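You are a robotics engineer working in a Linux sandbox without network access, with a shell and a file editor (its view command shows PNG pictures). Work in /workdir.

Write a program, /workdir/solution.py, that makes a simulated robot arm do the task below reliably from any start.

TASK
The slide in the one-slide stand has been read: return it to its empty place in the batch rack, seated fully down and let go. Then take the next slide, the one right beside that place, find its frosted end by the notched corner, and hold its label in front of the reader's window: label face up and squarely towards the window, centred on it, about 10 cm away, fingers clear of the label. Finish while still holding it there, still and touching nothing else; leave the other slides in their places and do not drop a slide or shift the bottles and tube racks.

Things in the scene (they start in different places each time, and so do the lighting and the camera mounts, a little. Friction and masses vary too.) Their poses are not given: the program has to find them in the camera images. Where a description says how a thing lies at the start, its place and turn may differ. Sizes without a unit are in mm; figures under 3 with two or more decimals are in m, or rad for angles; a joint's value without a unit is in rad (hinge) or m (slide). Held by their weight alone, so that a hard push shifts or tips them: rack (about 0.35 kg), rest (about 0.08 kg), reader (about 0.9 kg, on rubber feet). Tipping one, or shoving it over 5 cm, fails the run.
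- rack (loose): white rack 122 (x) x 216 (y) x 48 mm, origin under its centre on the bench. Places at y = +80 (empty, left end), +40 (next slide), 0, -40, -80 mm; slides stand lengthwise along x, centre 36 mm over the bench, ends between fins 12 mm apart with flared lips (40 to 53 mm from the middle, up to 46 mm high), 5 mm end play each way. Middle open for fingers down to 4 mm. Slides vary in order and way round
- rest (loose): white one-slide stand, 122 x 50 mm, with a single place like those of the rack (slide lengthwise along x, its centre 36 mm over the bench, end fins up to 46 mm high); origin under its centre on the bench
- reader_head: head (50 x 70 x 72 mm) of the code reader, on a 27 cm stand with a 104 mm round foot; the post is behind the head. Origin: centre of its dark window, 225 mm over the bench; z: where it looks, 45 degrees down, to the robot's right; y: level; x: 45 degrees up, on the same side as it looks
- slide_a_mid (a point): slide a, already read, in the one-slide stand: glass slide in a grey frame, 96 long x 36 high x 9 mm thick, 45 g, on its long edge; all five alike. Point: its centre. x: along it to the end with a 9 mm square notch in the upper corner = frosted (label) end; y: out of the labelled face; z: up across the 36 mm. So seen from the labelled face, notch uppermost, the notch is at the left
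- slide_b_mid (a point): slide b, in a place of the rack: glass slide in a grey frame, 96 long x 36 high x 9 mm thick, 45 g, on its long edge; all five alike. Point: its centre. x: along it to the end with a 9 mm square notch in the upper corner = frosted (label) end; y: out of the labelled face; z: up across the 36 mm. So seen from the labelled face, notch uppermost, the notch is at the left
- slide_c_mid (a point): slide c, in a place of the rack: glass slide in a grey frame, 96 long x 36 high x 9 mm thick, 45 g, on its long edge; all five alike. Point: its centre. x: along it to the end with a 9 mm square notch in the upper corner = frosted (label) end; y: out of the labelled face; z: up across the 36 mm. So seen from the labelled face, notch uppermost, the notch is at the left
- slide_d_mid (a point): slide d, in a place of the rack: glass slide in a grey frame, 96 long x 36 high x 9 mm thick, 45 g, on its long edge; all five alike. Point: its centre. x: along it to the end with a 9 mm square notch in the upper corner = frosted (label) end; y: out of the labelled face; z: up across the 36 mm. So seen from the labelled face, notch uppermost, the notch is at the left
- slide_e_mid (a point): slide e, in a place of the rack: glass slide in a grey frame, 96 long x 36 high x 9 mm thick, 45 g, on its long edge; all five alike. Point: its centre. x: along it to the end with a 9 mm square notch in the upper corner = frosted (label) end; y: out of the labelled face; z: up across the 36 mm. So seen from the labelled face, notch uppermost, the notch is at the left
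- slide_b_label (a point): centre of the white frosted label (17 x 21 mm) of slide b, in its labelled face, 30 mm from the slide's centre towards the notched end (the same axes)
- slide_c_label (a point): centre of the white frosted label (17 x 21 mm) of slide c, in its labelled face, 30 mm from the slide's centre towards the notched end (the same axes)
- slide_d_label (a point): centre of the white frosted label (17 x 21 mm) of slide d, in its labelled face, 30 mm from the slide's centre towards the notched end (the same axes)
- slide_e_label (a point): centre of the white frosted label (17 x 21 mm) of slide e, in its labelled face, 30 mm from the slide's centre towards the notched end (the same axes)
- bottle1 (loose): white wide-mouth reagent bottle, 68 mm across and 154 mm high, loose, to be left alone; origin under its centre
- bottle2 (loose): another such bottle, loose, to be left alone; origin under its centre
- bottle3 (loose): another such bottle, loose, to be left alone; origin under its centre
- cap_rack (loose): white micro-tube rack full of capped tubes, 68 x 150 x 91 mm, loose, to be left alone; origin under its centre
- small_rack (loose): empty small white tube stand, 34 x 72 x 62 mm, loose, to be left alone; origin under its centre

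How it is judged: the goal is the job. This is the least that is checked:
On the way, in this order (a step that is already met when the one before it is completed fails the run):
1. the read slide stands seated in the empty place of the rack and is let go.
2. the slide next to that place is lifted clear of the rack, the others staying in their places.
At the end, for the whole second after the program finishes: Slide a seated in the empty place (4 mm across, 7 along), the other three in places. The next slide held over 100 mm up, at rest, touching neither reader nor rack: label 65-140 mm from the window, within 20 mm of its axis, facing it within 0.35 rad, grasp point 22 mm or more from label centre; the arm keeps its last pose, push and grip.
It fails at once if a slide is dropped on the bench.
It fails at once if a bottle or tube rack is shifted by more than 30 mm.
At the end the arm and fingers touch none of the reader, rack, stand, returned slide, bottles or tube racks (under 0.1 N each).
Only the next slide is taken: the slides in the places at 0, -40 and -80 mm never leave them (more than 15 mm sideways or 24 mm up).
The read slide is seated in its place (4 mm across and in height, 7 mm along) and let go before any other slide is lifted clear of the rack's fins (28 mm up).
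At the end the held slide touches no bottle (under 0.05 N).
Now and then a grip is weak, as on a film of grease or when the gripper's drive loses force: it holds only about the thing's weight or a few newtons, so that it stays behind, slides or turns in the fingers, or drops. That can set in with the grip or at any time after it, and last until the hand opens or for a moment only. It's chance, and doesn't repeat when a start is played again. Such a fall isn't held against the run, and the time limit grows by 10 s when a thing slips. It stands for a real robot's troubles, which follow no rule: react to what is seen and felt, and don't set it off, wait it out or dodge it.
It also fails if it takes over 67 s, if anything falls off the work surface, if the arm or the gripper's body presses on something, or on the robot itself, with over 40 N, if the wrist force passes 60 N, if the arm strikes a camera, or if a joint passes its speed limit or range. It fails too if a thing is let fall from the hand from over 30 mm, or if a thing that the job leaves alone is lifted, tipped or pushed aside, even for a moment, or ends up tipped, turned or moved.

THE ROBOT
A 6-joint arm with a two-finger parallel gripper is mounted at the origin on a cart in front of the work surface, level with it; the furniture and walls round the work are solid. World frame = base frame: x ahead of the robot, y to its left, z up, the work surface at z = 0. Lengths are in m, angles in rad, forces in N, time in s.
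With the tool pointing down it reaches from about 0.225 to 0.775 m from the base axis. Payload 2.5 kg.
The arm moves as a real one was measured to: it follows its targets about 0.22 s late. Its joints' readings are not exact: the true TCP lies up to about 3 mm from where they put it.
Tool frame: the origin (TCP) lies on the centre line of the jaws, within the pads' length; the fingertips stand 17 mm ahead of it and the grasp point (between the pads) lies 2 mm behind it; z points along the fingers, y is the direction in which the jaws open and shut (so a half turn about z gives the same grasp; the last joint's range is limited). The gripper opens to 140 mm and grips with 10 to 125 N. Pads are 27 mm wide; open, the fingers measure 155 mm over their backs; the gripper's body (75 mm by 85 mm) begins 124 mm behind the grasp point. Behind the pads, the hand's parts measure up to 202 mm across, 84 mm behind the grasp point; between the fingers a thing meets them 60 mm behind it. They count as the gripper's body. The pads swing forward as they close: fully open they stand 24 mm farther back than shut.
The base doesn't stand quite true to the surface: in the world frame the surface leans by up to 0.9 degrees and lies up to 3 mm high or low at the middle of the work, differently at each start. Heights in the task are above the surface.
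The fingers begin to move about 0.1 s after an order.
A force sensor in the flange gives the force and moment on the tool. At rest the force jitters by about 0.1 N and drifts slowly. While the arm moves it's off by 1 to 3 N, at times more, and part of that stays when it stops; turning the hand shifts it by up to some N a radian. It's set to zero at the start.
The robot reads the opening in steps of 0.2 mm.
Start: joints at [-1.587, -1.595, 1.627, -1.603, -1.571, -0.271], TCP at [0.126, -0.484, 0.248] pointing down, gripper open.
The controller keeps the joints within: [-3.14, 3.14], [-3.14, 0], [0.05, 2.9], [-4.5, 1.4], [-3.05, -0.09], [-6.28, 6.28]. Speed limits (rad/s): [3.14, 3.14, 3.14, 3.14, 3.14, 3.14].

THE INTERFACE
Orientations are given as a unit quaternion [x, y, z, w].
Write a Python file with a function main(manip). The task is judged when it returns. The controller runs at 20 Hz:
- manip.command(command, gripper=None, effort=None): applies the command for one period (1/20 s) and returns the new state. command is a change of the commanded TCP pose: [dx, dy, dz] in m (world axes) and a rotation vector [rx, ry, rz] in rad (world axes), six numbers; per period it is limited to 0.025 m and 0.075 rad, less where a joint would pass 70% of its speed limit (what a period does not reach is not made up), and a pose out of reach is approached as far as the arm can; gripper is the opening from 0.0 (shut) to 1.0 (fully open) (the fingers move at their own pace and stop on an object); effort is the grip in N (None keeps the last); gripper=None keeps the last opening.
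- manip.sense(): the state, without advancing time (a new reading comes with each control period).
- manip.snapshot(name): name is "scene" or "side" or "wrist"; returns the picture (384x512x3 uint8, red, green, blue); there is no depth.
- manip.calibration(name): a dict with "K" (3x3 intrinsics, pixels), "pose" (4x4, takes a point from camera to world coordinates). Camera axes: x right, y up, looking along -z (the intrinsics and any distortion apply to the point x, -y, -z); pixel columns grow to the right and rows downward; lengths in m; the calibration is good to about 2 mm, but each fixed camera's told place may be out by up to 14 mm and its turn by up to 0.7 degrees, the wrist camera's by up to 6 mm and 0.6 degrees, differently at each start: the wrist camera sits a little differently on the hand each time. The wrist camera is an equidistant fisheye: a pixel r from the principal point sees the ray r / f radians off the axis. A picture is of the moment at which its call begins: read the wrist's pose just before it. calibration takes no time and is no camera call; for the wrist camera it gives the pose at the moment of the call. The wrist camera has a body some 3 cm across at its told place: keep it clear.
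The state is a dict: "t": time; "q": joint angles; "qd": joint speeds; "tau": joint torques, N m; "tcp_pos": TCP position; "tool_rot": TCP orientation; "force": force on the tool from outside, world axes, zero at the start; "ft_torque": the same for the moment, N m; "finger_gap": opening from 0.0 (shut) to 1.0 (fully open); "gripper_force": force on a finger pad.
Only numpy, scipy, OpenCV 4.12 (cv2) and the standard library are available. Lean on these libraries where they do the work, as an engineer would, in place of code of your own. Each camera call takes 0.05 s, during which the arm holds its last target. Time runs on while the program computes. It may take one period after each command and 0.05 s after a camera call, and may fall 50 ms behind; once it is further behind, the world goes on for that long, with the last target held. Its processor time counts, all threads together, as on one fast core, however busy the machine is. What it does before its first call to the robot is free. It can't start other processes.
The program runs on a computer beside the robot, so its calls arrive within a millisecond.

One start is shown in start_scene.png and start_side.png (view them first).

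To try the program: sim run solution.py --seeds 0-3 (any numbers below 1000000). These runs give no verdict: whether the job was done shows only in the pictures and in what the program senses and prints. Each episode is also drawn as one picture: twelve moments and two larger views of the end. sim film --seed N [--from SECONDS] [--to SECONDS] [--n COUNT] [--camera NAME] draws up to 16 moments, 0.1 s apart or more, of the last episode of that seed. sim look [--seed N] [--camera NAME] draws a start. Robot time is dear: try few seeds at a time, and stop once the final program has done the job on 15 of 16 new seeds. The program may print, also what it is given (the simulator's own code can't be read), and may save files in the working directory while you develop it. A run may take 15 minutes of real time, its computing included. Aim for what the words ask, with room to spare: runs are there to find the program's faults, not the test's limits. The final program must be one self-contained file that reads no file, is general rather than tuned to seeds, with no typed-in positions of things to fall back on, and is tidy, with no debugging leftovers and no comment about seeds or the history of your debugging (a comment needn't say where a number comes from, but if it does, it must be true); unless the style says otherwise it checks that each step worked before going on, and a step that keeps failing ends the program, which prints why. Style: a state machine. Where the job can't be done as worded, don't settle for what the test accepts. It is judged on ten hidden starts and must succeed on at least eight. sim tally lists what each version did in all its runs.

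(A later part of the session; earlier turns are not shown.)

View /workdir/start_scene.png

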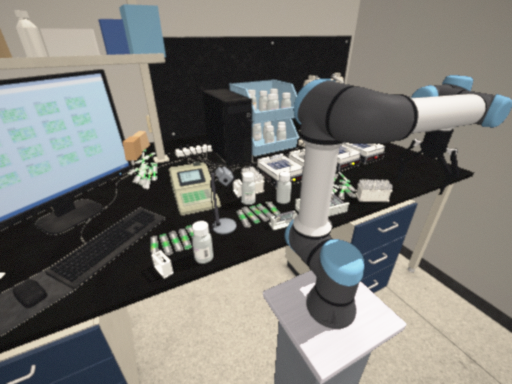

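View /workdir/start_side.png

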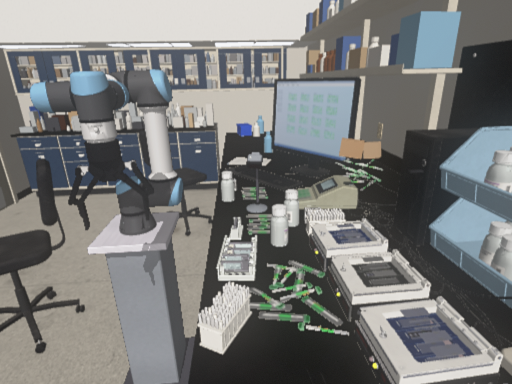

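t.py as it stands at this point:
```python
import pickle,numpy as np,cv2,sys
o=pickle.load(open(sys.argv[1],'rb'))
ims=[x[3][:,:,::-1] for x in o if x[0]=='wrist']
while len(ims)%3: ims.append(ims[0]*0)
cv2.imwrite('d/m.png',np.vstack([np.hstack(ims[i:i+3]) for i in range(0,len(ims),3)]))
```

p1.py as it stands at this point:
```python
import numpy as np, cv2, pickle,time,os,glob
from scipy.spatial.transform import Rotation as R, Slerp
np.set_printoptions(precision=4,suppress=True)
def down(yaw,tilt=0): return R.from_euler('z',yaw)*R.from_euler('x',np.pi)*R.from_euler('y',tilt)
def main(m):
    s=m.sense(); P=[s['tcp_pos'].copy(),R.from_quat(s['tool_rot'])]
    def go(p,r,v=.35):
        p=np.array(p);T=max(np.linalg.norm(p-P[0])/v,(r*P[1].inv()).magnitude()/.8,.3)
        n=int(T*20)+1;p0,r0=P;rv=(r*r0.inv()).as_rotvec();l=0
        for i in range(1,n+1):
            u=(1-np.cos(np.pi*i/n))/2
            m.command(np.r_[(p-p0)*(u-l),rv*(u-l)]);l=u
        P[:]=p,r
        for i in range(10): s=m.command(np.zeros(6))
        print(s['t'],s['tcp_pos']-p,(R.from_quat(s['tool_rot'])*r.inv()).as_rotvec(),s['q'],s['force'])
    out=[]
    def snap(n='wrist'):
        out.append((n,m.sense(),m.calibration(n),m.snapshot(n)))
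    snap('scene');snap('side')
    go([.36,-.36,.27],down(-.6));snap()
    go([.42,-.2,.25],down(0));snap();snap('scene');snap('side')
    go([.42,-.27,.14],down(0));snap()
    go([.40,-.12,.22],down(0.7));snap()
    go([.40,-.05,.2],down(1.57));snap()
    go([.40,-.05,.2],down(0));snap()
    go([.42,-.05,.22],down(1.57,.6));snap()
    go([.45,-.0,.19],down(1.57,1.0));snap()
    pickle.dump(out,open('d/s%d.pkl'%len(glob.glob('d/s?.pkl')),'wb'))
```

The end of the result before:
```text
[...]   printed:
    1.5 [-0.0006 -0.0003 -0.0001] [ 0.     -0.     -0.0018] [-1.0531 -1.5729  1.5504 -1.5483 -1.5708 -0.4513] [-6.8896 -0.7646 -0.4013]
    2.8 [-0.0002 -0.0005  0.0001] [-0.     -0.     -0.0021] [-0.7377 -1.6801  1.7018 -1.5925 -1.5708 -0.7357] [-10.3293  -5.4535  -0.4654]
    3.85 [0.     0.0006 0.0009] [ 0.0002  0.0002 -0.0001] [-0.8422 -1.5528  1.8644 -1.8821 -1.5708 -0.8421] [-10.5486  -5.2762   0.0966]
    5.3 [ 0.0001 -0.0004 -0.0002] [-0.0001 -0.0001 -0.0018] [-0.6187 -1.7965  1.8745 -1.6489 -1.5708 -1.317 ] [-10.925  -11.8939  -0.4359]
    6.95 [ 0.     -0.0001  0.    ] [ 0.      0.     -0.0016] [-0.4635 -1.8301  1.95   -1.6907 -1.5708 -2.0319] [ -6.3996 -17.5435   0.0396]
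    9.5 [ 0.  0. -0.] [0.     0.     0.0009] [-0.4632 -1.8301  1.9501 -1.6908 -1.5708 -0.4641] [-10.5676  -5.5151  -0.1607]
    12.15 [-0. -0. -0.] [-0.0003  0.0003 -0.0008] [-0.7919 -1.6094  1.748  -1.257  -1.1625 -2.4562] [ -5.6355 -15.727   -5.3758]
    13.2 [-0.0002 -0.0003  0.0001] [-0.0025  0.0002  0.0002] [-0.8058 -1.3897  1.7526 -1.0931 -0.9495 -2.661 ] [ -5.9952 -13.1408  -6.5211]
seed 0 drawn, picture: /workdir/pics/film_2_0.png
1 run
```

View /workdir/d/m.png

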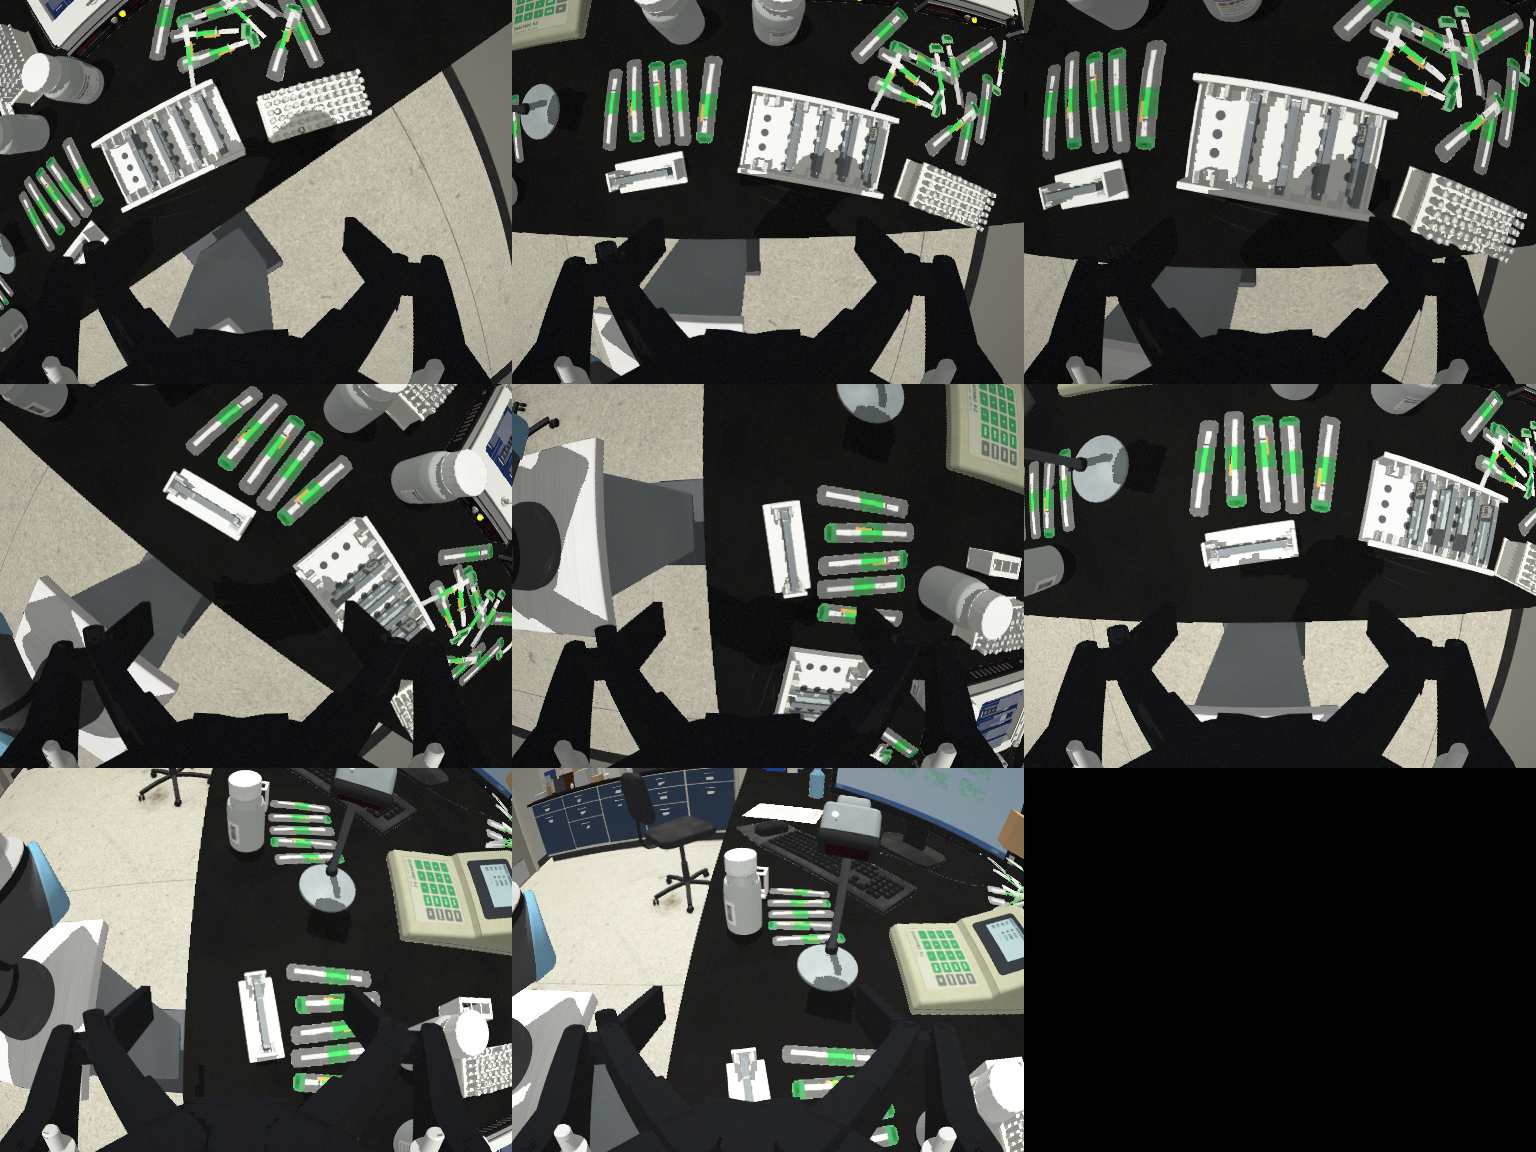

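```bash
cd /workdir; cat > t2.py <<'E'
import pickle,numpy as np,cv2,sys
o=[x for x in pickle.load(open('d/s0.pkl','rb')) if x[0]=='wrist']
def c(i,x,y,w,h,f): return cv2.resize(o[i][3][y:y+h,x:x+w,::-1],None,fx=f,fy=f,interpolation=cv2.INTER_CUBIC)
a=c(2,140,60,250,170,5)
b=np.hstack([c(4,230,100,100,130,5),c(7,270,10,150,130,5)])
cv2.imwrite('d/z.png',np.vstack([a,b]))
E
python3 t2.py
```

View /workdir/d/z.png

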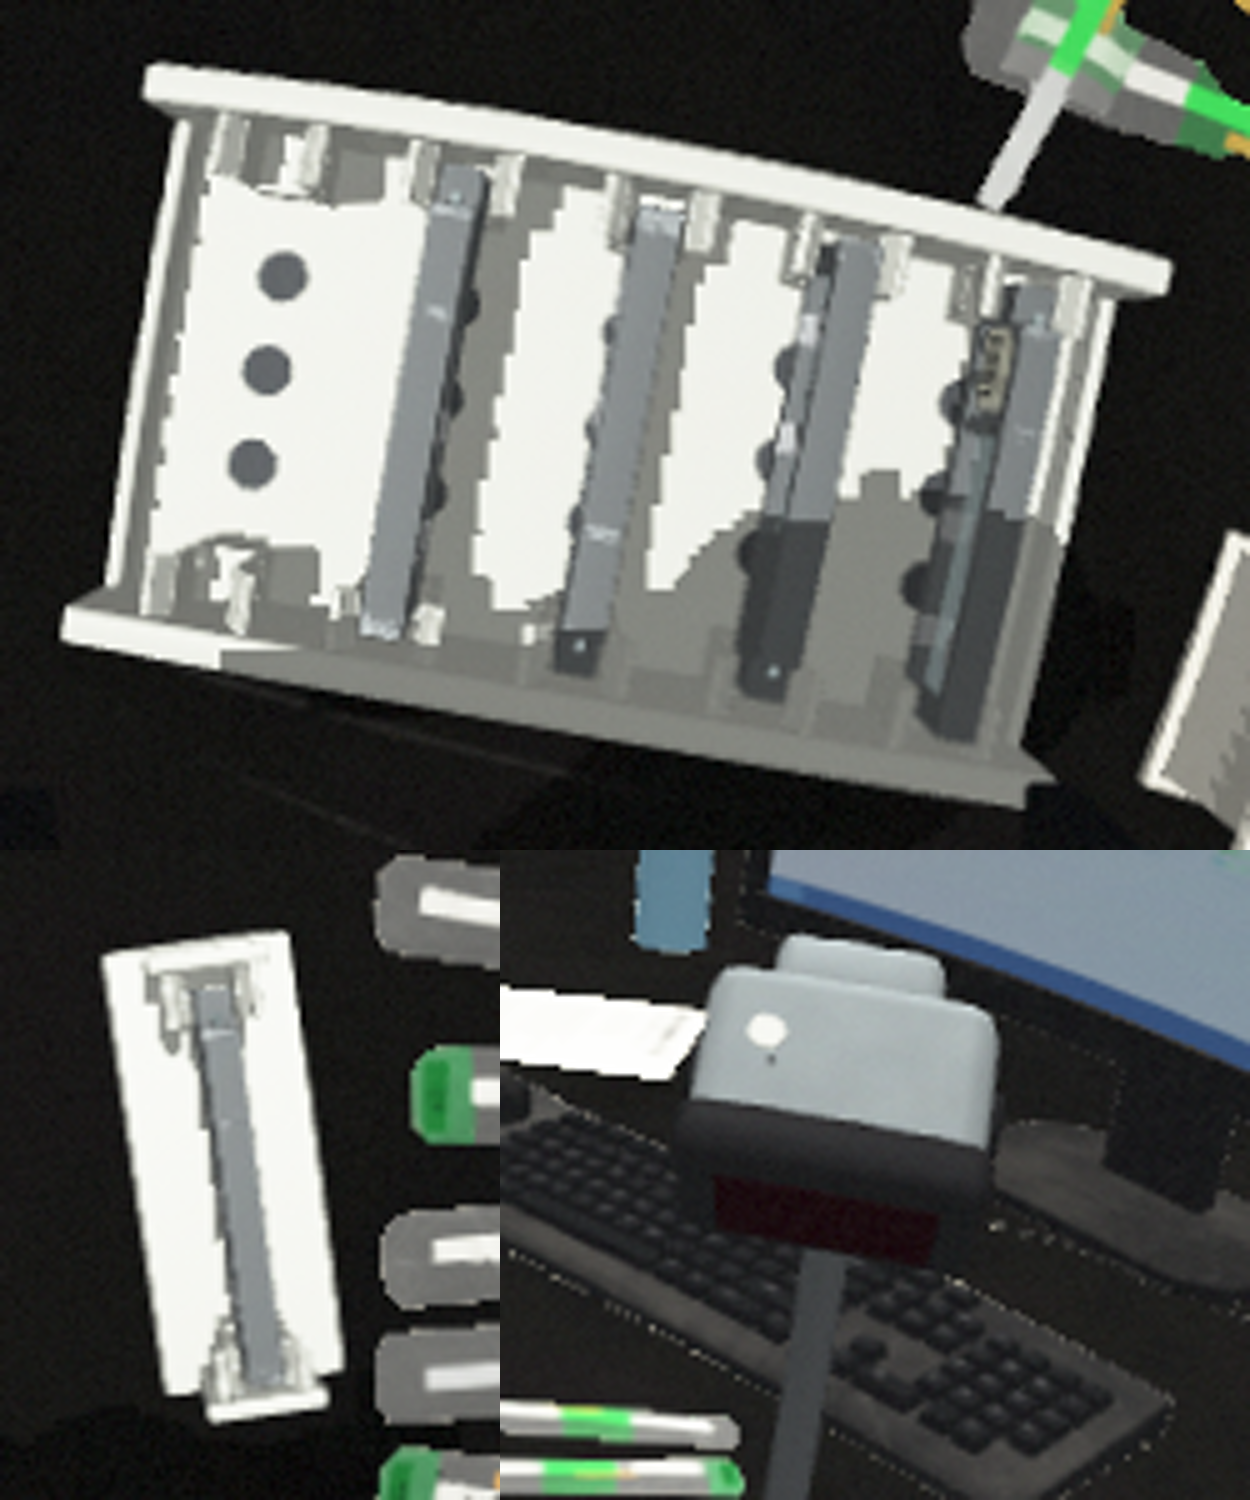

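```bash
cd /workdir; for s in 3 4 5 6 7 8 9 10 11 12 13 14; do sim look --seed $s --camera side; done >/dev/null; python3 - <<'E'
import cv2,numpy as np
ims=[cv2.resize(cv2.imread(f'pics/look_{i}.png')[130:350,185:365],None,fx=2.2,fy=2.2,interpolation=cv2.INTER_CUBIC) for i in range(4,16)]
cv2.imwrite('d/m.png',np.vstack([np.hstack(ims[i:i+4]) for i in range(0,12,4)]))
E
```

View /workdir/d/m.png

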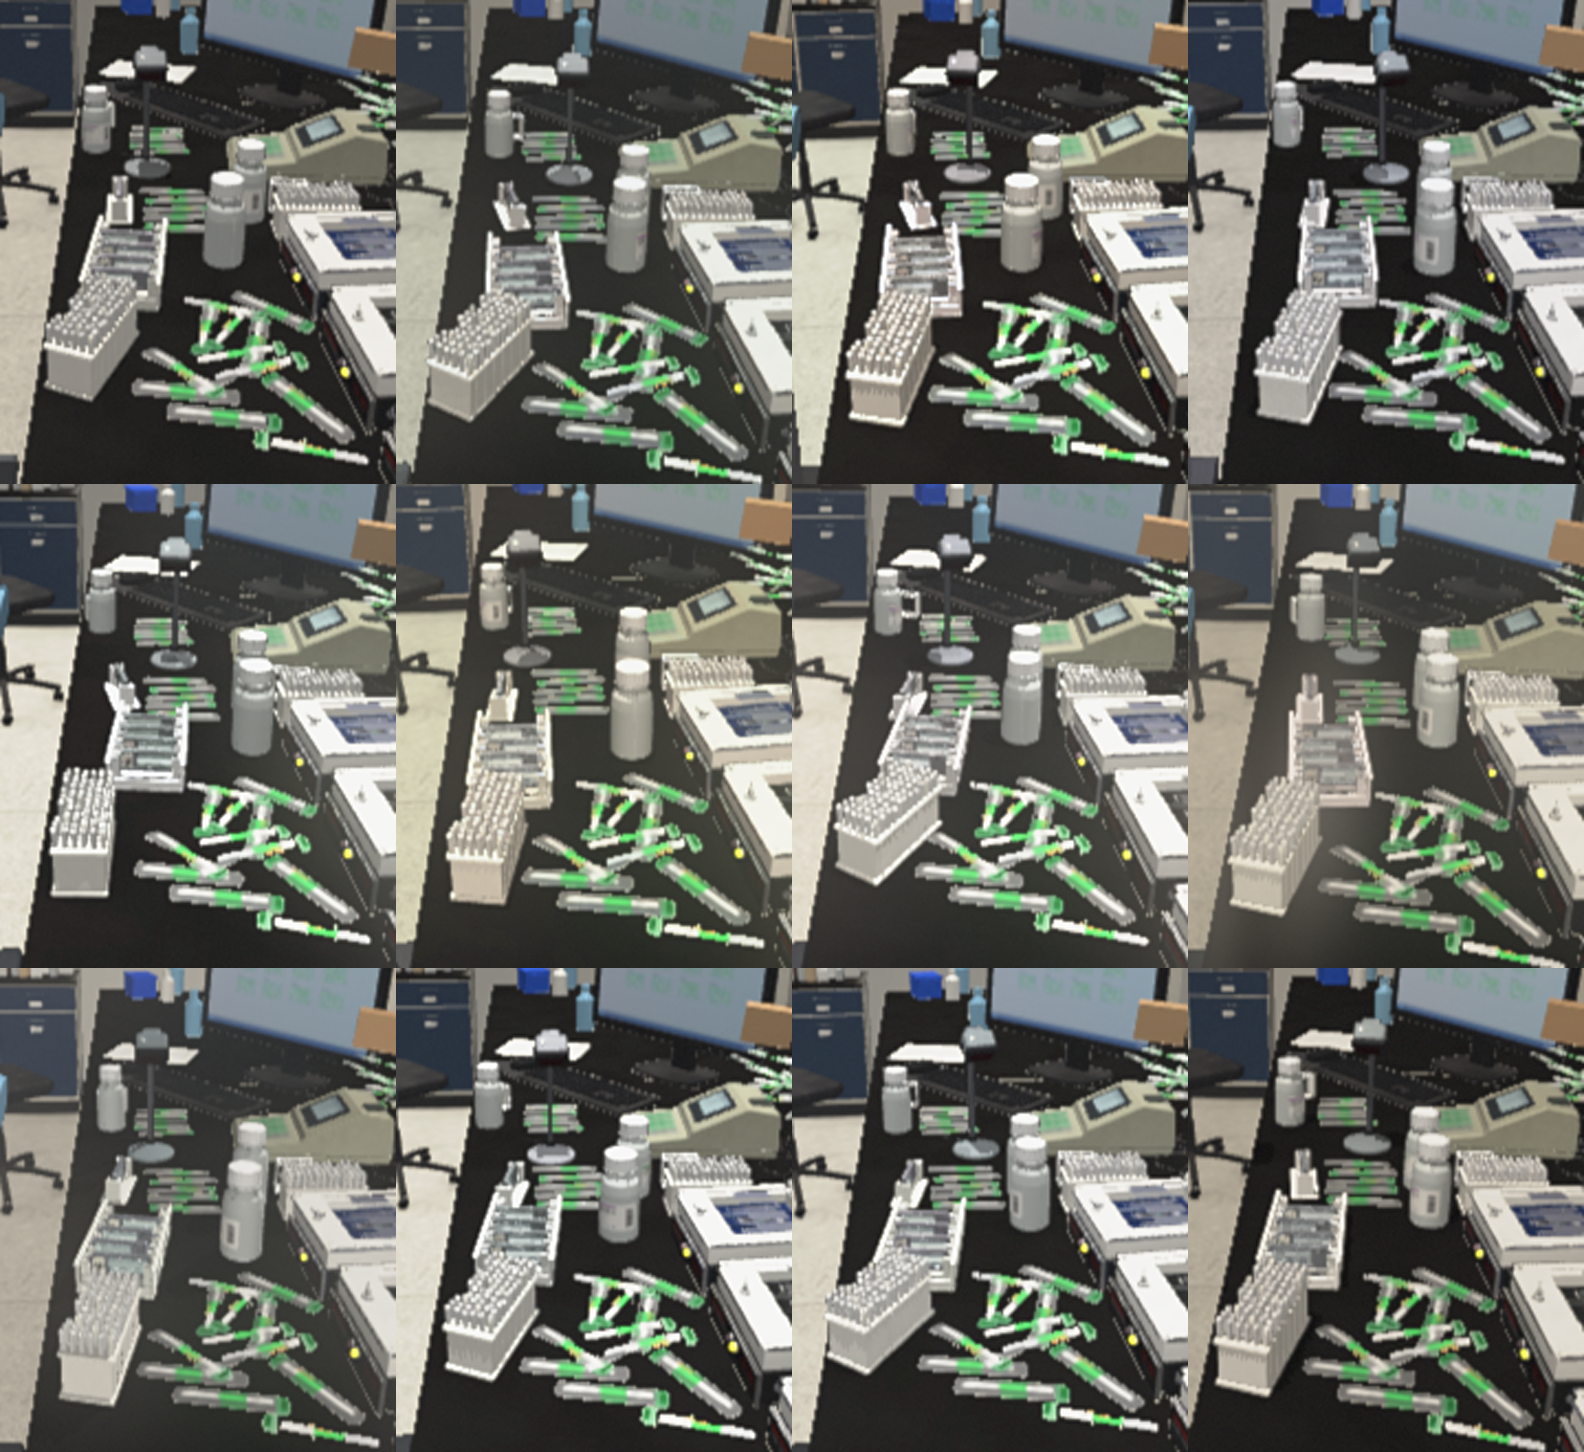

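```bash
cd /workdir; python3 - <<'E'
s=open('p1.py').read()
a=s.index("    snap('scene');snap('side')\n");b=s.index("    pickle.dump")
s=s[:a]+'''    snap()
    go([.36,-.36,.27],down(-.6))
    m.command(np.zeros(6),gripper=.22)
    go([.42,-.2,.2],down(0));snap()
    go([.43,-.22,.09],down(0));snap()
    go([.46,-.22,.1],down(0));snap()
    go([.43,-.12,.1],down(0));snap()
    go([.43,-.12,.1],down(.0)*R.from_euler('x',.5));snap()
    go([.43,-.16,.12],down(0));
    go([.42,-.2,.1],down(1.57));snap()
    go([.42,-.03,.1],down(1.57));snap()
    go([.40,-.03,.1],down(1.57)*R.from_euler('x',.4));snap()
    go([.45,.0,.18],down(1.57,.6));snap()
    go([.48,.06,.17],down(1.57,1.1));snap()
    go([.48,.04,.16],R.from_euler('x',.785)*down(0));snap();snap('side');snap('scene')
'''+s[b:]
open('p2.py','w').write(s)
E
sim run p2.py --seeds 0;python3 t.py d/s1.pkl
```

View /workdir/d/m.png

```text
seed 0: ran (19.15 s)
  peaks (forces smoothed over 0.04 s; joint_speed as a share of its limit): {'wrist_N': 2.5, 'joint_speed': 0.45}
  printed:
    1.45 [-0.0005 -0.0003 -0.0001] [ 0.     -0.     -0.0018] [-1.053  -1.5729  1.5504 -1.5483 -1.5708 -0.4513] [-6.912  -1.0209 -0.1572]
    2.75 [-0.0002 -0.0005  0.0002] [ 0.      0.     -0.0021] [-0.7377 -1.6698  1.8204 -1.7214 -1.5708 -0.7357] [-10.6924  -5.3568  -0.4033]
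    3.65 [-0.0001  0.0002  0.001 ] [ 0.0002  0.0002 -0.    ] [-0.7539 -1.5455  1.9939 -2.019  -1.5708 -0.7538] [-10.6874  -5.0826  -0.4319]
    4.55 [-0.0003 -0.     -0.0001] [-0. -0.  0.] [-0.7124 -1.4912  1.9113 -1.991  -1.5708 -0.7124] [-10.7068  -5.086   -0.2981]
    5.45 [ 0.0004 -0.0009  0.0001] [-0.     -0.0001  0.0001] [-0.5784 -1.6448  2.065  -1.9911 -1.5708 -0.5785] [-10.4672  -5.4768  -0.0063]
    6.65 [-0.     -0.     -0.0001] [-0.0022  0.0003  0.0001] [-0.836  -1.4691  1.8931 -1.6113 -1.2452 -0.8998] [-10.613   -5.1868   1.7042]
    7.85 [-0.      0.0002 -0.0001] [0.0022 0.0002 0.0002] [-0.6535 -1.6344  2.0004 -1.9353 -1.5691 -0.6537] [-10.1354  -4.5798  -0.5324]
    10.35 [0. 0. 0.] [ 0.      0.     -0.0009] [-0.7366 -1.599   2.0221 -1.9939 -1.5708 -2.3056] [ -5.696  -17.5246   0.006 ]
    11.4 [ 0.0001 -0.0035  0.    ] [-0.     -0.      0.0002] [-0.4033 -1.7117  2.1235 -1.9826 -1.5708 -1.9734] [ -6.3306 -17.9603  -0.1195]
    12.5 [ 0.0001 -0.0025 -0.0001] [ 0.0001 -0.0022 -0.0001] [-0.3187 -1.4437  1.8259 -1.5733 -1.692  -1.8653] [ -5.4306 -17.3994   1.6572]
    13.95 [-0.0002 -0.0026 -0.0002] [-0.0014  0.0012  0.0003] [-0.672  -1.5774  1.8329 -1.4242 -1.1146 -2.3365] [ -6.8151 -15.3445  -4.8505]
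    15.15 [-0.0002 -0.0028 -0.    ] [-0.0021  0.0001  0.0002] [-0.7073 -1.321   1.7906 -1.1369 -0.8271 -2.6515] [ -6.9461 -12.517   -7.232 ]
    17.7 [ 0.     -0.0025  0.    ] [ 0.0002 -0.0008  0.0005] [-0.6453 -1.4553  1.8273 -1.4016 -0.9705 -0.8174] [-10.882   -5.9219   2.3741]
seed 0 drawn, picture: /workdir/pics/film_3_0.png
1 run
```

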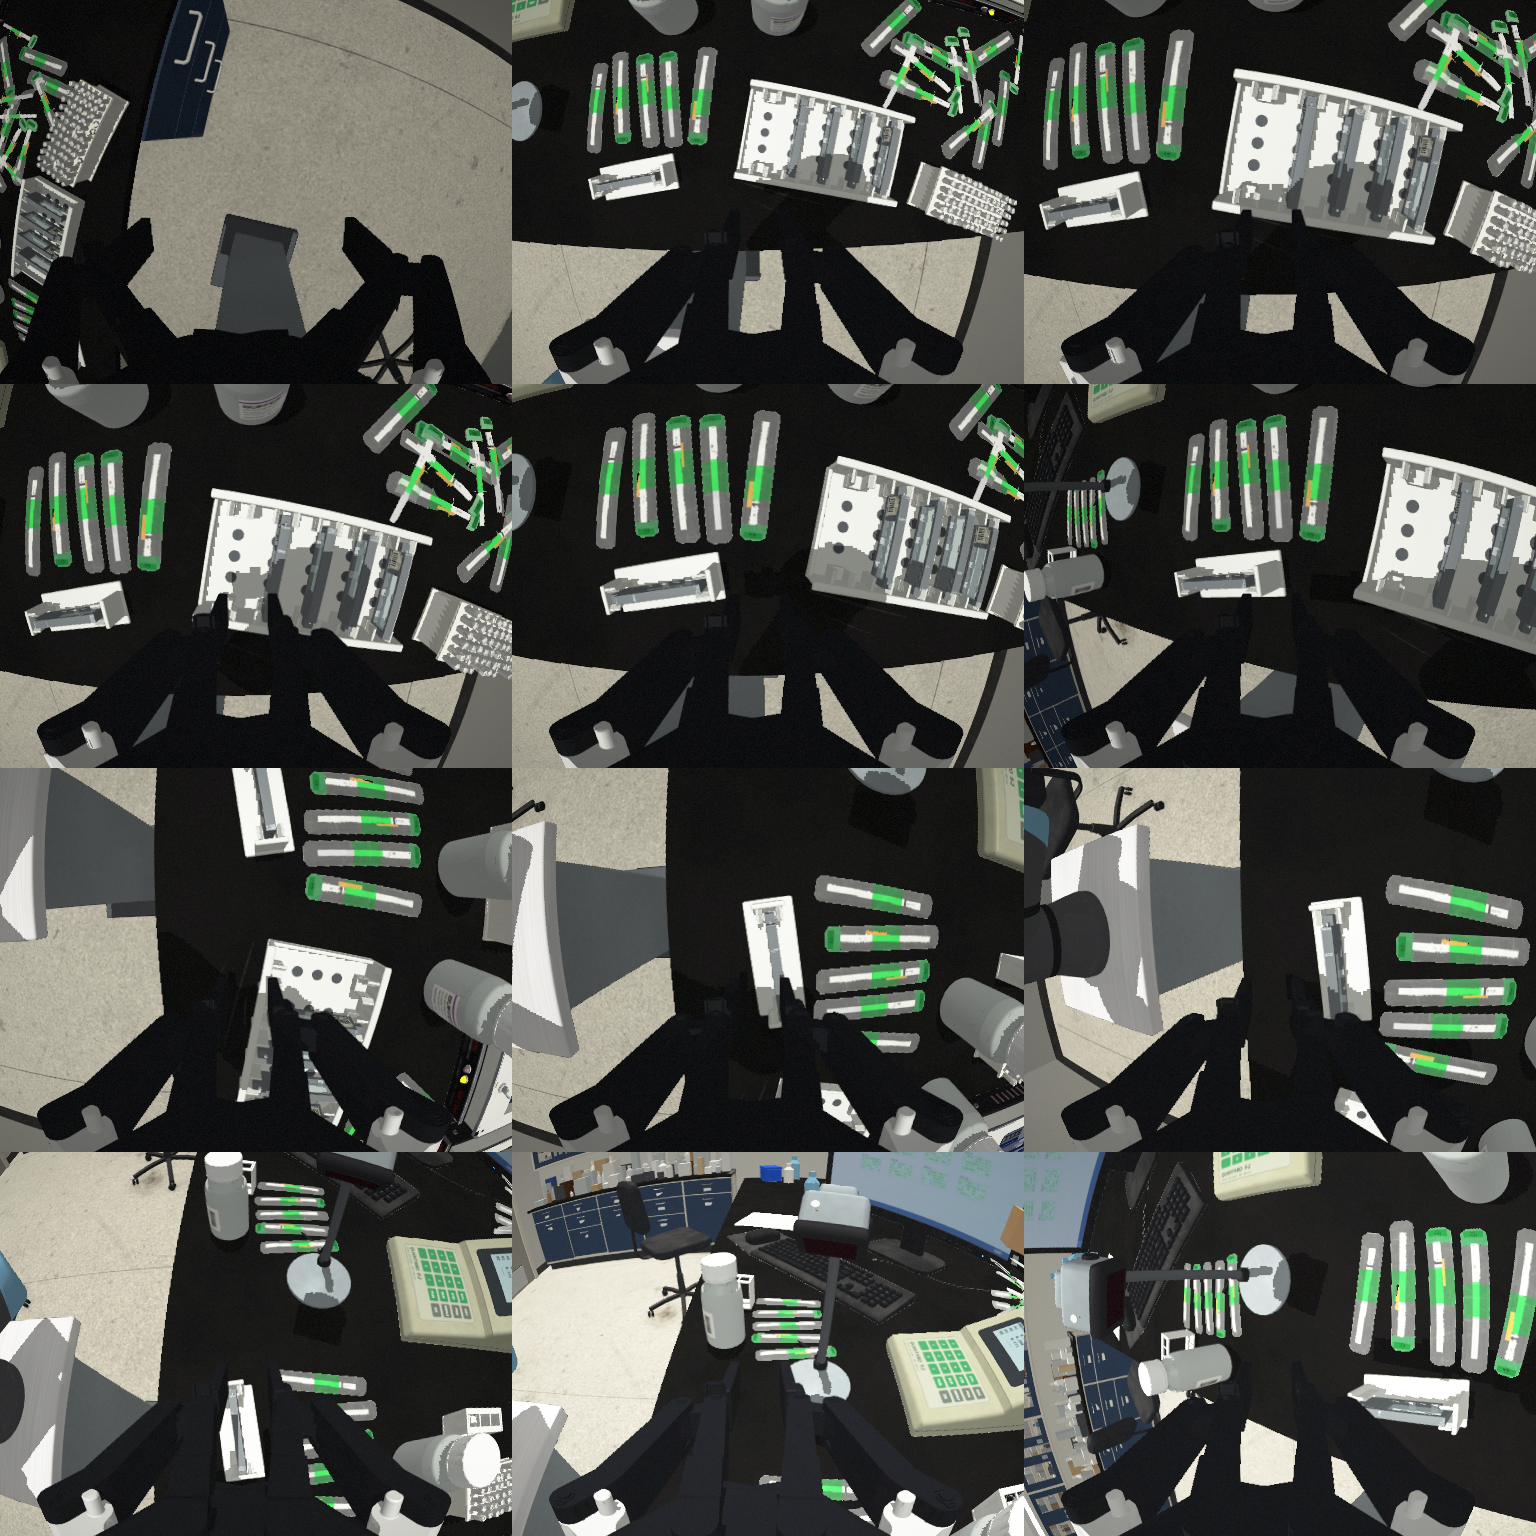

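```bash
cd /workdir; cat > t2.py <<'E'
import pickle,numpy as np,cv2,sys
o=[x for x in pickle.load(open('d/s1.pkl','rb')) if x[0]=='wrist']
def c(i,x,y,w,h,f,g=1): return cv2.resize((255*(o[i][3][y:y+h,x:x+w,::-1]/255.)**g).astype('u1'),None,fx=f,fy=f,interpolation=cv2.INTER_CUBIC)
cv2.imwrite('d/z.png',np.vstack([np.hstack([c(4,285,60,140,160,6),c(5,320,55,140,160,6)]),np.hstack([c(4,80,155,140,85,6),c(5,135,150,140,85,6)])]))
cv2.imwrite('d/z2.png',np.vstack([c(11,20,70,270,130,5,.6),np.hstack([c(10,260,20,135,130,5,.6),c(10,250,130,135,130,5,.6)])]))
E
python3 t2.py
```

View /workdir/d/z.png

View /workdir/d/z2.png

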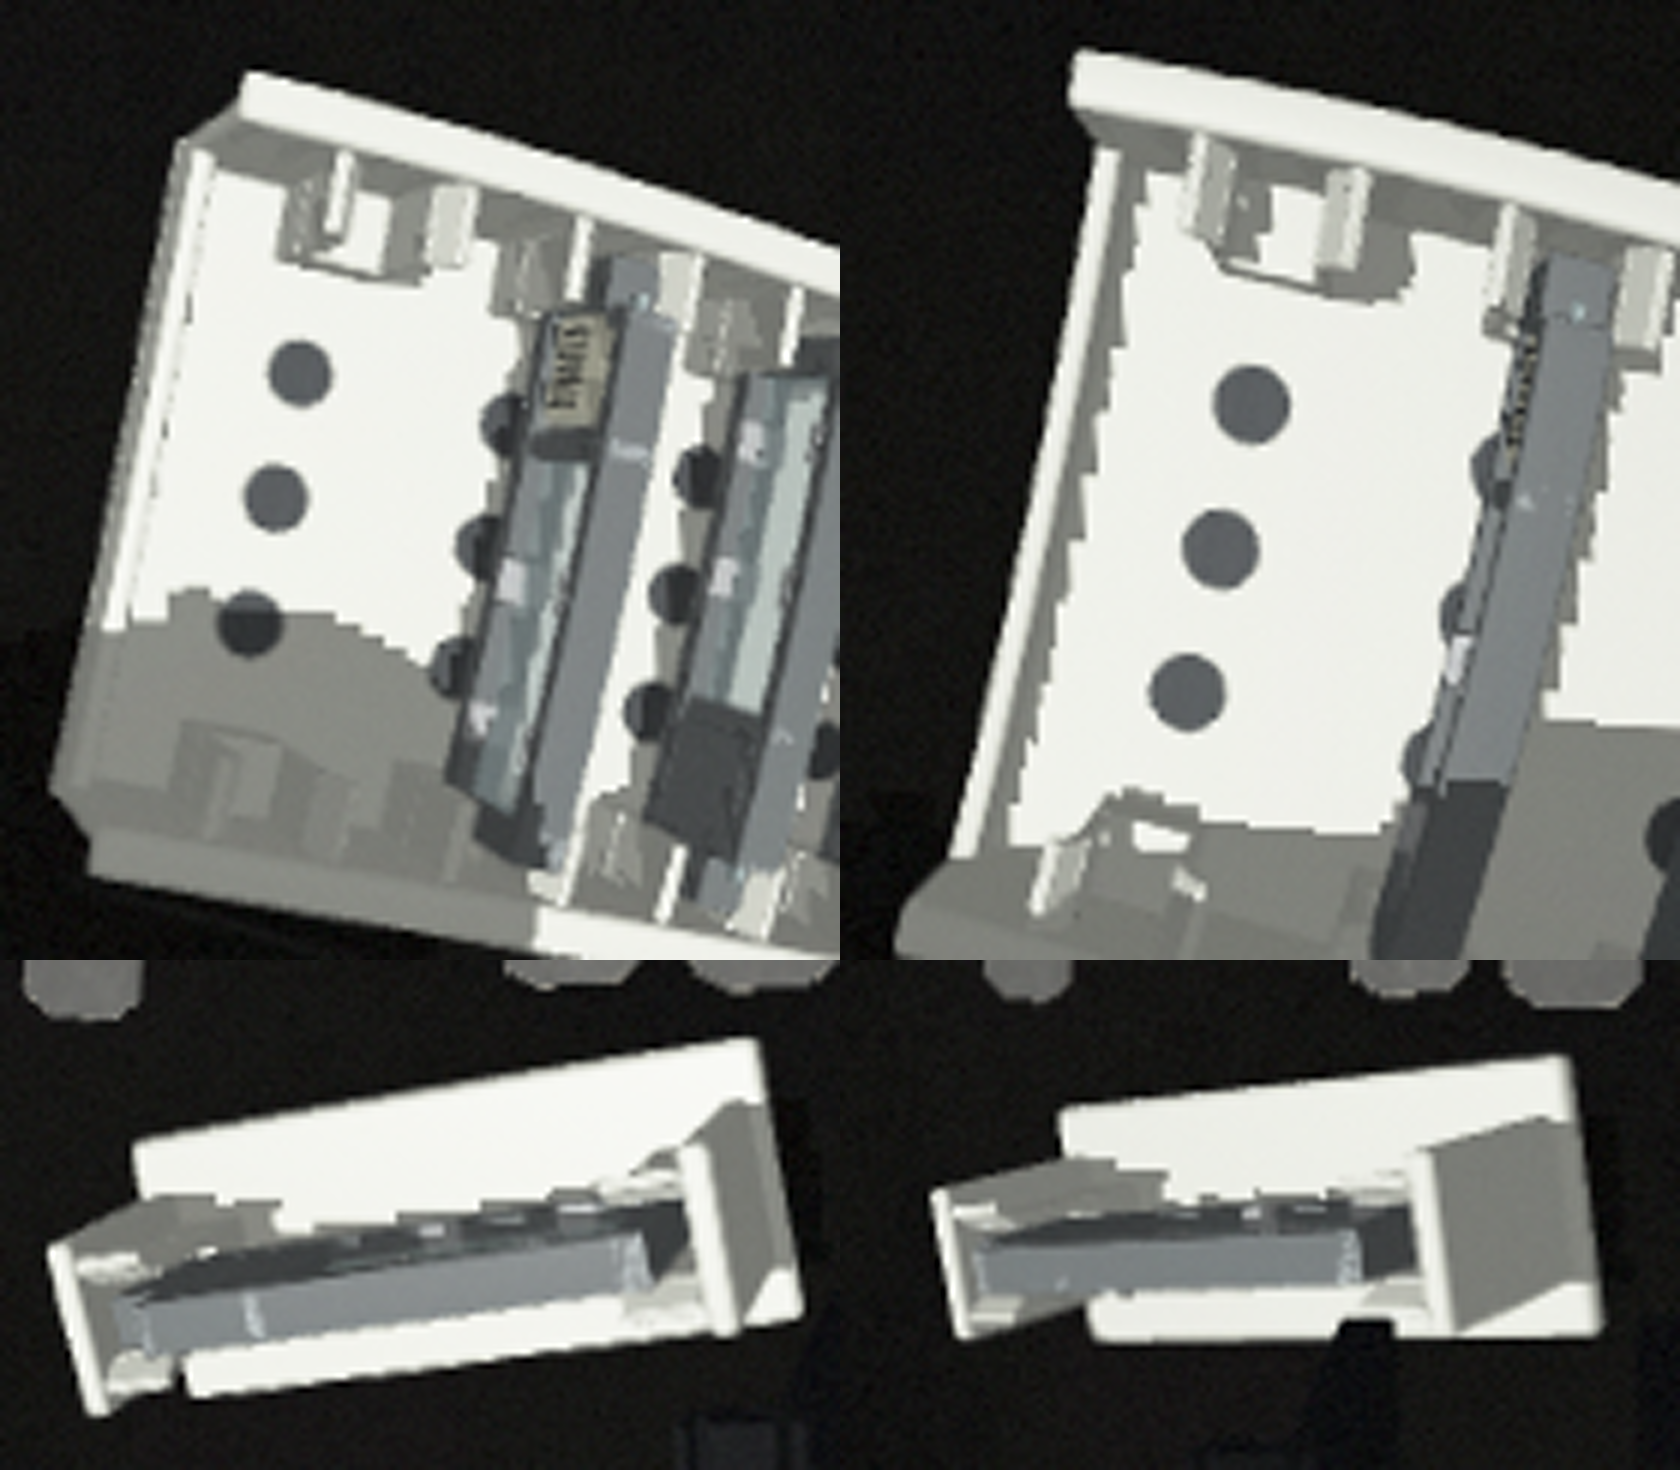

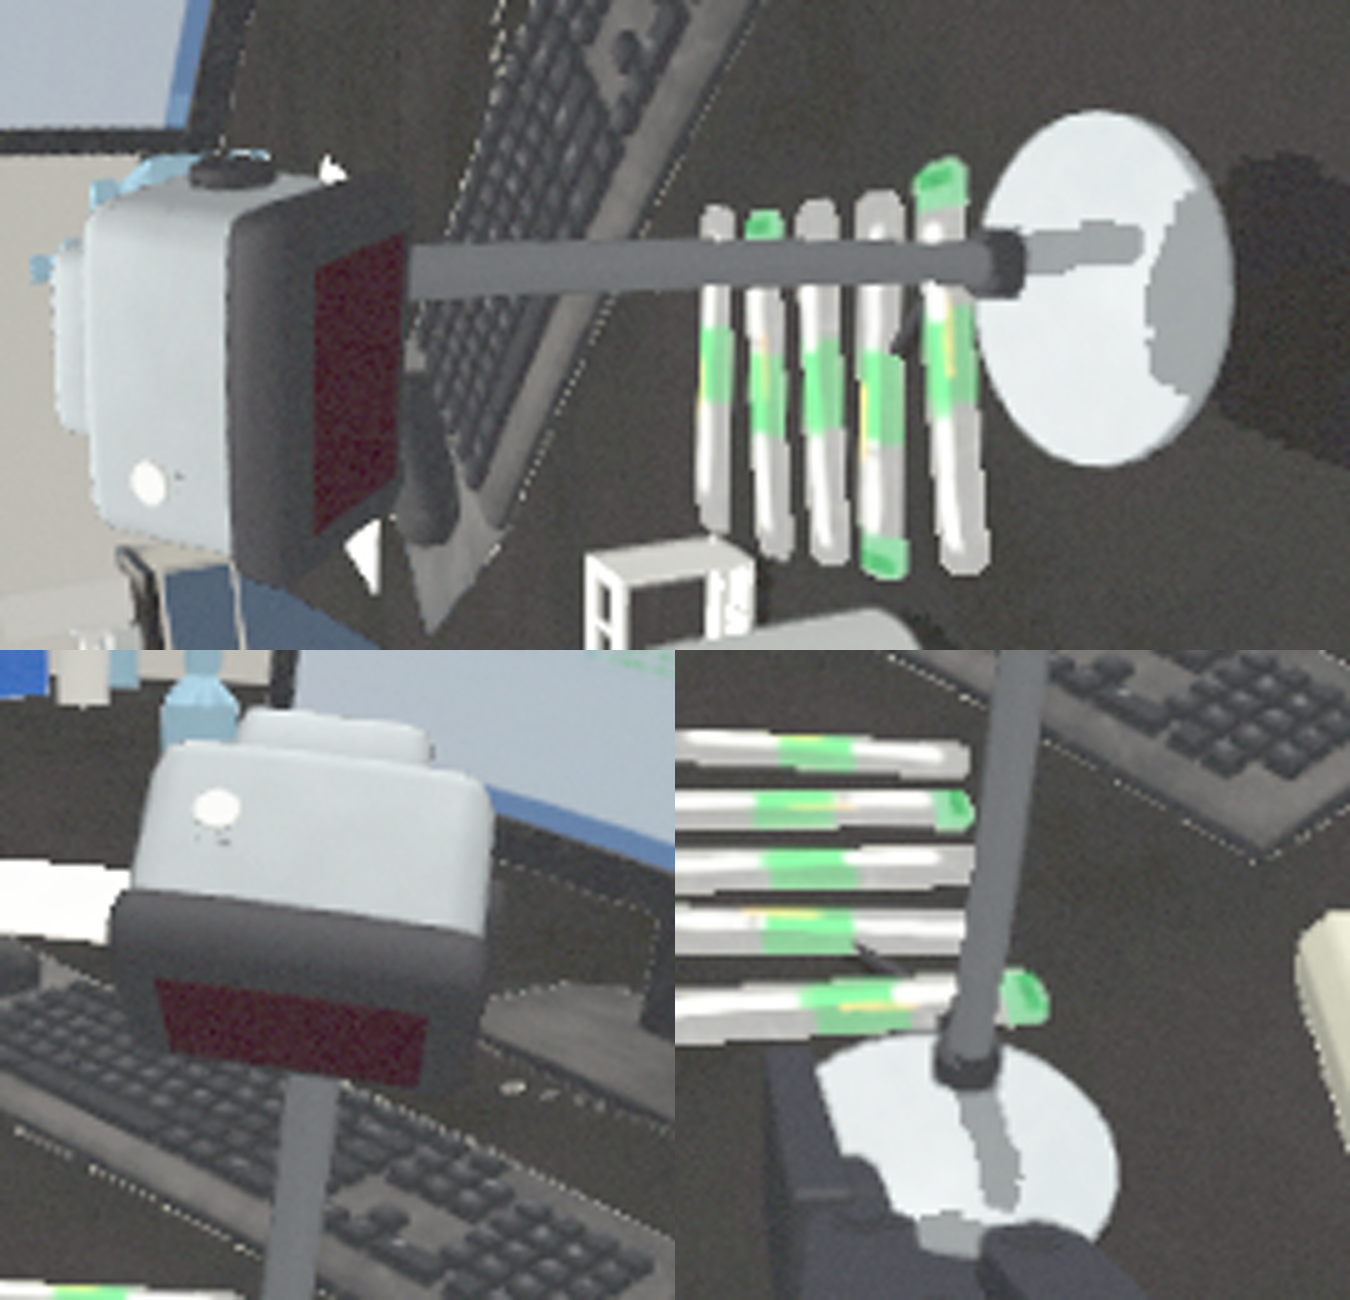

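```bash
cd /workdir; cat > g.py <<'E'
import pickle,numpy as np,cv2
from scipy.spatial.transform import Rotation as R
from scipy.optimize import least_squares
np.set_printoptions(precision=4,suppress=True,linewidth=150)
def pose(p,r):
    T=np.eye(4);T[:3,:3]=r.as_matrix();T[:3,3]=p;return T
def load(f):
    V=[]
    for n,s,c,im in pickle.load(open(f,'rb')):
        if n=='wrist': V.append(dict(T=pose(s['tcp_pos'],R.from_quat(s['tool_rot'])),C=c['pose'],K=c['K'],im=im,s=s))
    return V
def proj(C,K,P):
    p=(np.atleast_2d(P)-C[:3,3])@C[:3,:3]*[1,-1,-1]
    r=np.hypot(p[:,0],p[:,1]);return K[:2,2]+K[0,0]*p[:,:2]*(np.arctan2(r,p[:,2])/r)[:,None]
def ray(C,K,uv):
    d=(np.atleast_2d(uv)-K[:2,2])/K[0,0];t=np.hypot(*d.T)
    return (np.c_[d*(np.sin(t)/t)[:,None],np.cos(t)]*[1,-1,-1])@C[:3,:3].T
def tri(obs):
    A=0;b=0
    for v,uv in obs:
        d=ray(v['C'],v['K'],uv)[0];M=np.eye(3)-np.outer(d,d);A=A+M;b=b+M@v['C'][:3,3]
    p=np.linalg.solve(A,b);return p,[np.round(proj(v['C'],v['K'],p)[0]-uv,1) for v,uv in obs]
def bp(v,uv,z):
    d=ray(v['C'],v['K'],uv)[0];return v['C'][:3,3]+d*(z-v['C'][2,3])/d[2]
E
cat > t3.py <<'E'
from g import *
V=load('d/s1.pkl')
for v in V[:3]: print((np.linalg.inv(v['T'])@v['C'])[:3,3])
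a=lambda x,y:np.array([285+x/6-.42,60+y/6-.42]);b=lambda x,y:np.array([320+(x-840)/6-.42,55+y/6-.42])
for n,p,q in [('d1',(301,373),(1252,404)),('d2',(276,497),(1220,548)),('d3',(249,625),(1187,692)),('wall',(246,70),(1077,48)),('wallin',(238,115),(1068,100)),('rail',(193,150),(1097,147)),('railin',(215,155),(1120,152))]:
    print(n,tri([(V[4],a(*p)),(V[5],b(*q))]),bp(V[4],a(*p),.004),bp(V[4],a(*p),.048))
a=lambda x,y:np.array([80+x/6-.42,155+(y-960)/6-.42]);b=lambda x,y:np.array([135+(x-840)/6-.42,150+(y-960)/6-.42])
for p,q in [((132,1143),(1058,1110)),((757,1036),(1565,1054)),((803,1315),(1601,1334)),((187,1397),(1092,1341)),((47,1245),(929,1190)),((90,1417),(960,1340)),((702,1145),(1432,1152)),((740,1333),(1455,1333))]:
    print(tri([(V[4],a(*p)),(V[5],b(*q))]),bp(V[4],a(*p),.004),bp(V[4],a(*p),.046))
a=lambda x,y:np.array([20+x/5-.4,70+y/5-.4]);b=lambda x,y:np.array([260+x/5-.4,20+(y-650)/5-.4])
for p,q in [((315,270),(428,1018)),((405,232),(418,1088)),((396,484),(170,1052)),((314,535),(155,978)),((148,482),(216,806)),((230,550),(133,890)),((240,222),(485,938))]:
    print(tri([(V[11],a(*p)),(V[10],b(*q))]))
print(bp(V[11],a(1102,288),.008),bp(V[11],a(1000,262),.02))
E
python3 t3.py
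```

```text
[ 0.0675  0.0072 -0.2067]
[ 0.0675  0.0072 -0.2067]
[ 0.0675  0.0072 -0.2067]
d1 (array([ 0.5091, -0.2105,  0.005 ]), [array([ 0. , -0.1]), array([-0. ,  0.1])]) [ 0.509  -0.2108  0.004 ] [ 0.5074 -0.1988  0.048 ]
d2 (array([ 0.4874, -0.2064,  0.0053]), [array([ 0. , -0.1]), array([-0. ,  0.1])]) [ 0.4873 -0.2067  0.004 ] [ 0.4888 -0.1953  0.048 ]
d3 (array([ 0.4652, -0.2024,  0.0045]), [array([-0. , -0.3]), array([-0. ,  0.3])]) [ 0.4649 -0.2025  0.004 ] [ 0.4697 -0.1917  0.048 ]
wall (array([ 0.5527, -0.1905,  0.0478]), [array([ 0. , -0.1]), array([-0. ,  0.1])]) [ 0.5619 -0.201   0.004 ] [ 0.5526 -0.1904  0.048 ]
wallin (array([ 0.5457, -0.1892,  0.0479]), [array([ 0. , -0.1]), array([-0. ,  0.2])]) [ 0.5537 -0.1995  0.004 ] [ 0.5456 -0.1891  0.048 ]
rail (array([ 0.545 , -0.1886,  0.0179]), [array([ 0. , -0.2]), array([-0. ,  0.2])]) [ 0.5471 -0.1915  0.004 ] [ 0.5399 -0.1823  0.048 ]
railin (array([ 0.5441, -0.1921,  0.0188]), [array([ 0. , -0.1]), array([-0. ,  0.1])]) [ 0.5464 -0.1954  0.004 ] [ 0.5393 -0.1856  0.048 ]
(array([0.4436, 0.0441, 0.0073]), [array([-0. , -0.1]), array([-0. ,  0.1])]) [0.4429 0.046  0.004 ] [0.4505 0.0219 0.046 ]
(array([ 0.4613, -0.0777,  0.0056]), [array([-0. , -0.2]), array([-0. ,  0.2])]) [ 0.4609 -0.0775  0.004 ] [ 0.466  -0.0845  0.046 ]
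(array([ 0.4111, -0.0841,  0.0036]), [array([-0. , -0.1]), array([-0. ,  0.1])]) [ 0.4111 -0.0841  0.004 ] [ 0.4231 -0.0902  0.046 ]
(array([0.3933, 0.0387, 0.0063]), [array([0., 0.]), array([ 0., -0.])]) [0.3926 0.04   0.004 ] [0.4072 0.0167 0.046 ]
(array([0.4343, 0.0385, 0.0503]), [array([-0. , -0.1]), array([-0. ,  0.1])]) [0.4228 0.0686 0.004 ] [0.4332 0.0413 0.046 ]
(array([0.4034, 0.0365, 0.0469]), [array([-0. , -0.2]), array([-0. ,  0.2])]) [0.3875 0.0637 0.004 ] [0.4028 0.0371 0.046 ]
(array([ 0.4497, -0.0754,  0.0453]), [array([-0. , -0.3]), array([-0. ,  0.3])]) [ 0.4418 -0.0671  0.004 ] [ 0.4496 -0.0756  0.046 ]
(array([ 0.4211, -0.0805,  0.0473]), [array([-0. , -0.6]), array([-0. ,  0.5])]) [ 0.4076 -0.0726  0.004 ] [ 0.4202 -0.0803  0.046 ]
(array([0.5578, 0.1201, 0.2499]), [array([1.2, 0.5]), array([ 0.6, -1.2])])
(array([0.5645, 0.1405, 0.2293]), [array([0.9, 0.4]), array([ 0.5, -0.9])])
(array([0.5212, 0.1479, 0.2311]), [array([0.7, 0.3]), array([ 0.4, -0.7])])
(array([0.516 , 0.1327, 0.25  ]), [array([1.1, 0.4]), array([ 0.5, -1. ])])
(array([0.5266, 0.1484, 0.2757]), [array([1.1, 0.4]), array([ 0.6, -1.1])])
(array([0.5135, 0.1451, 0.2621]), [array([1.8, 0.7]), array([ 1. , -1.8])])
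(array([0.5665, 0.1242, 0.2619]), [array([0.3, 0.1]), array([ 0.1, -0.3])])
[0.553  0.2097 0.008 ] [0.5614 0.2423 0.02  ]
```

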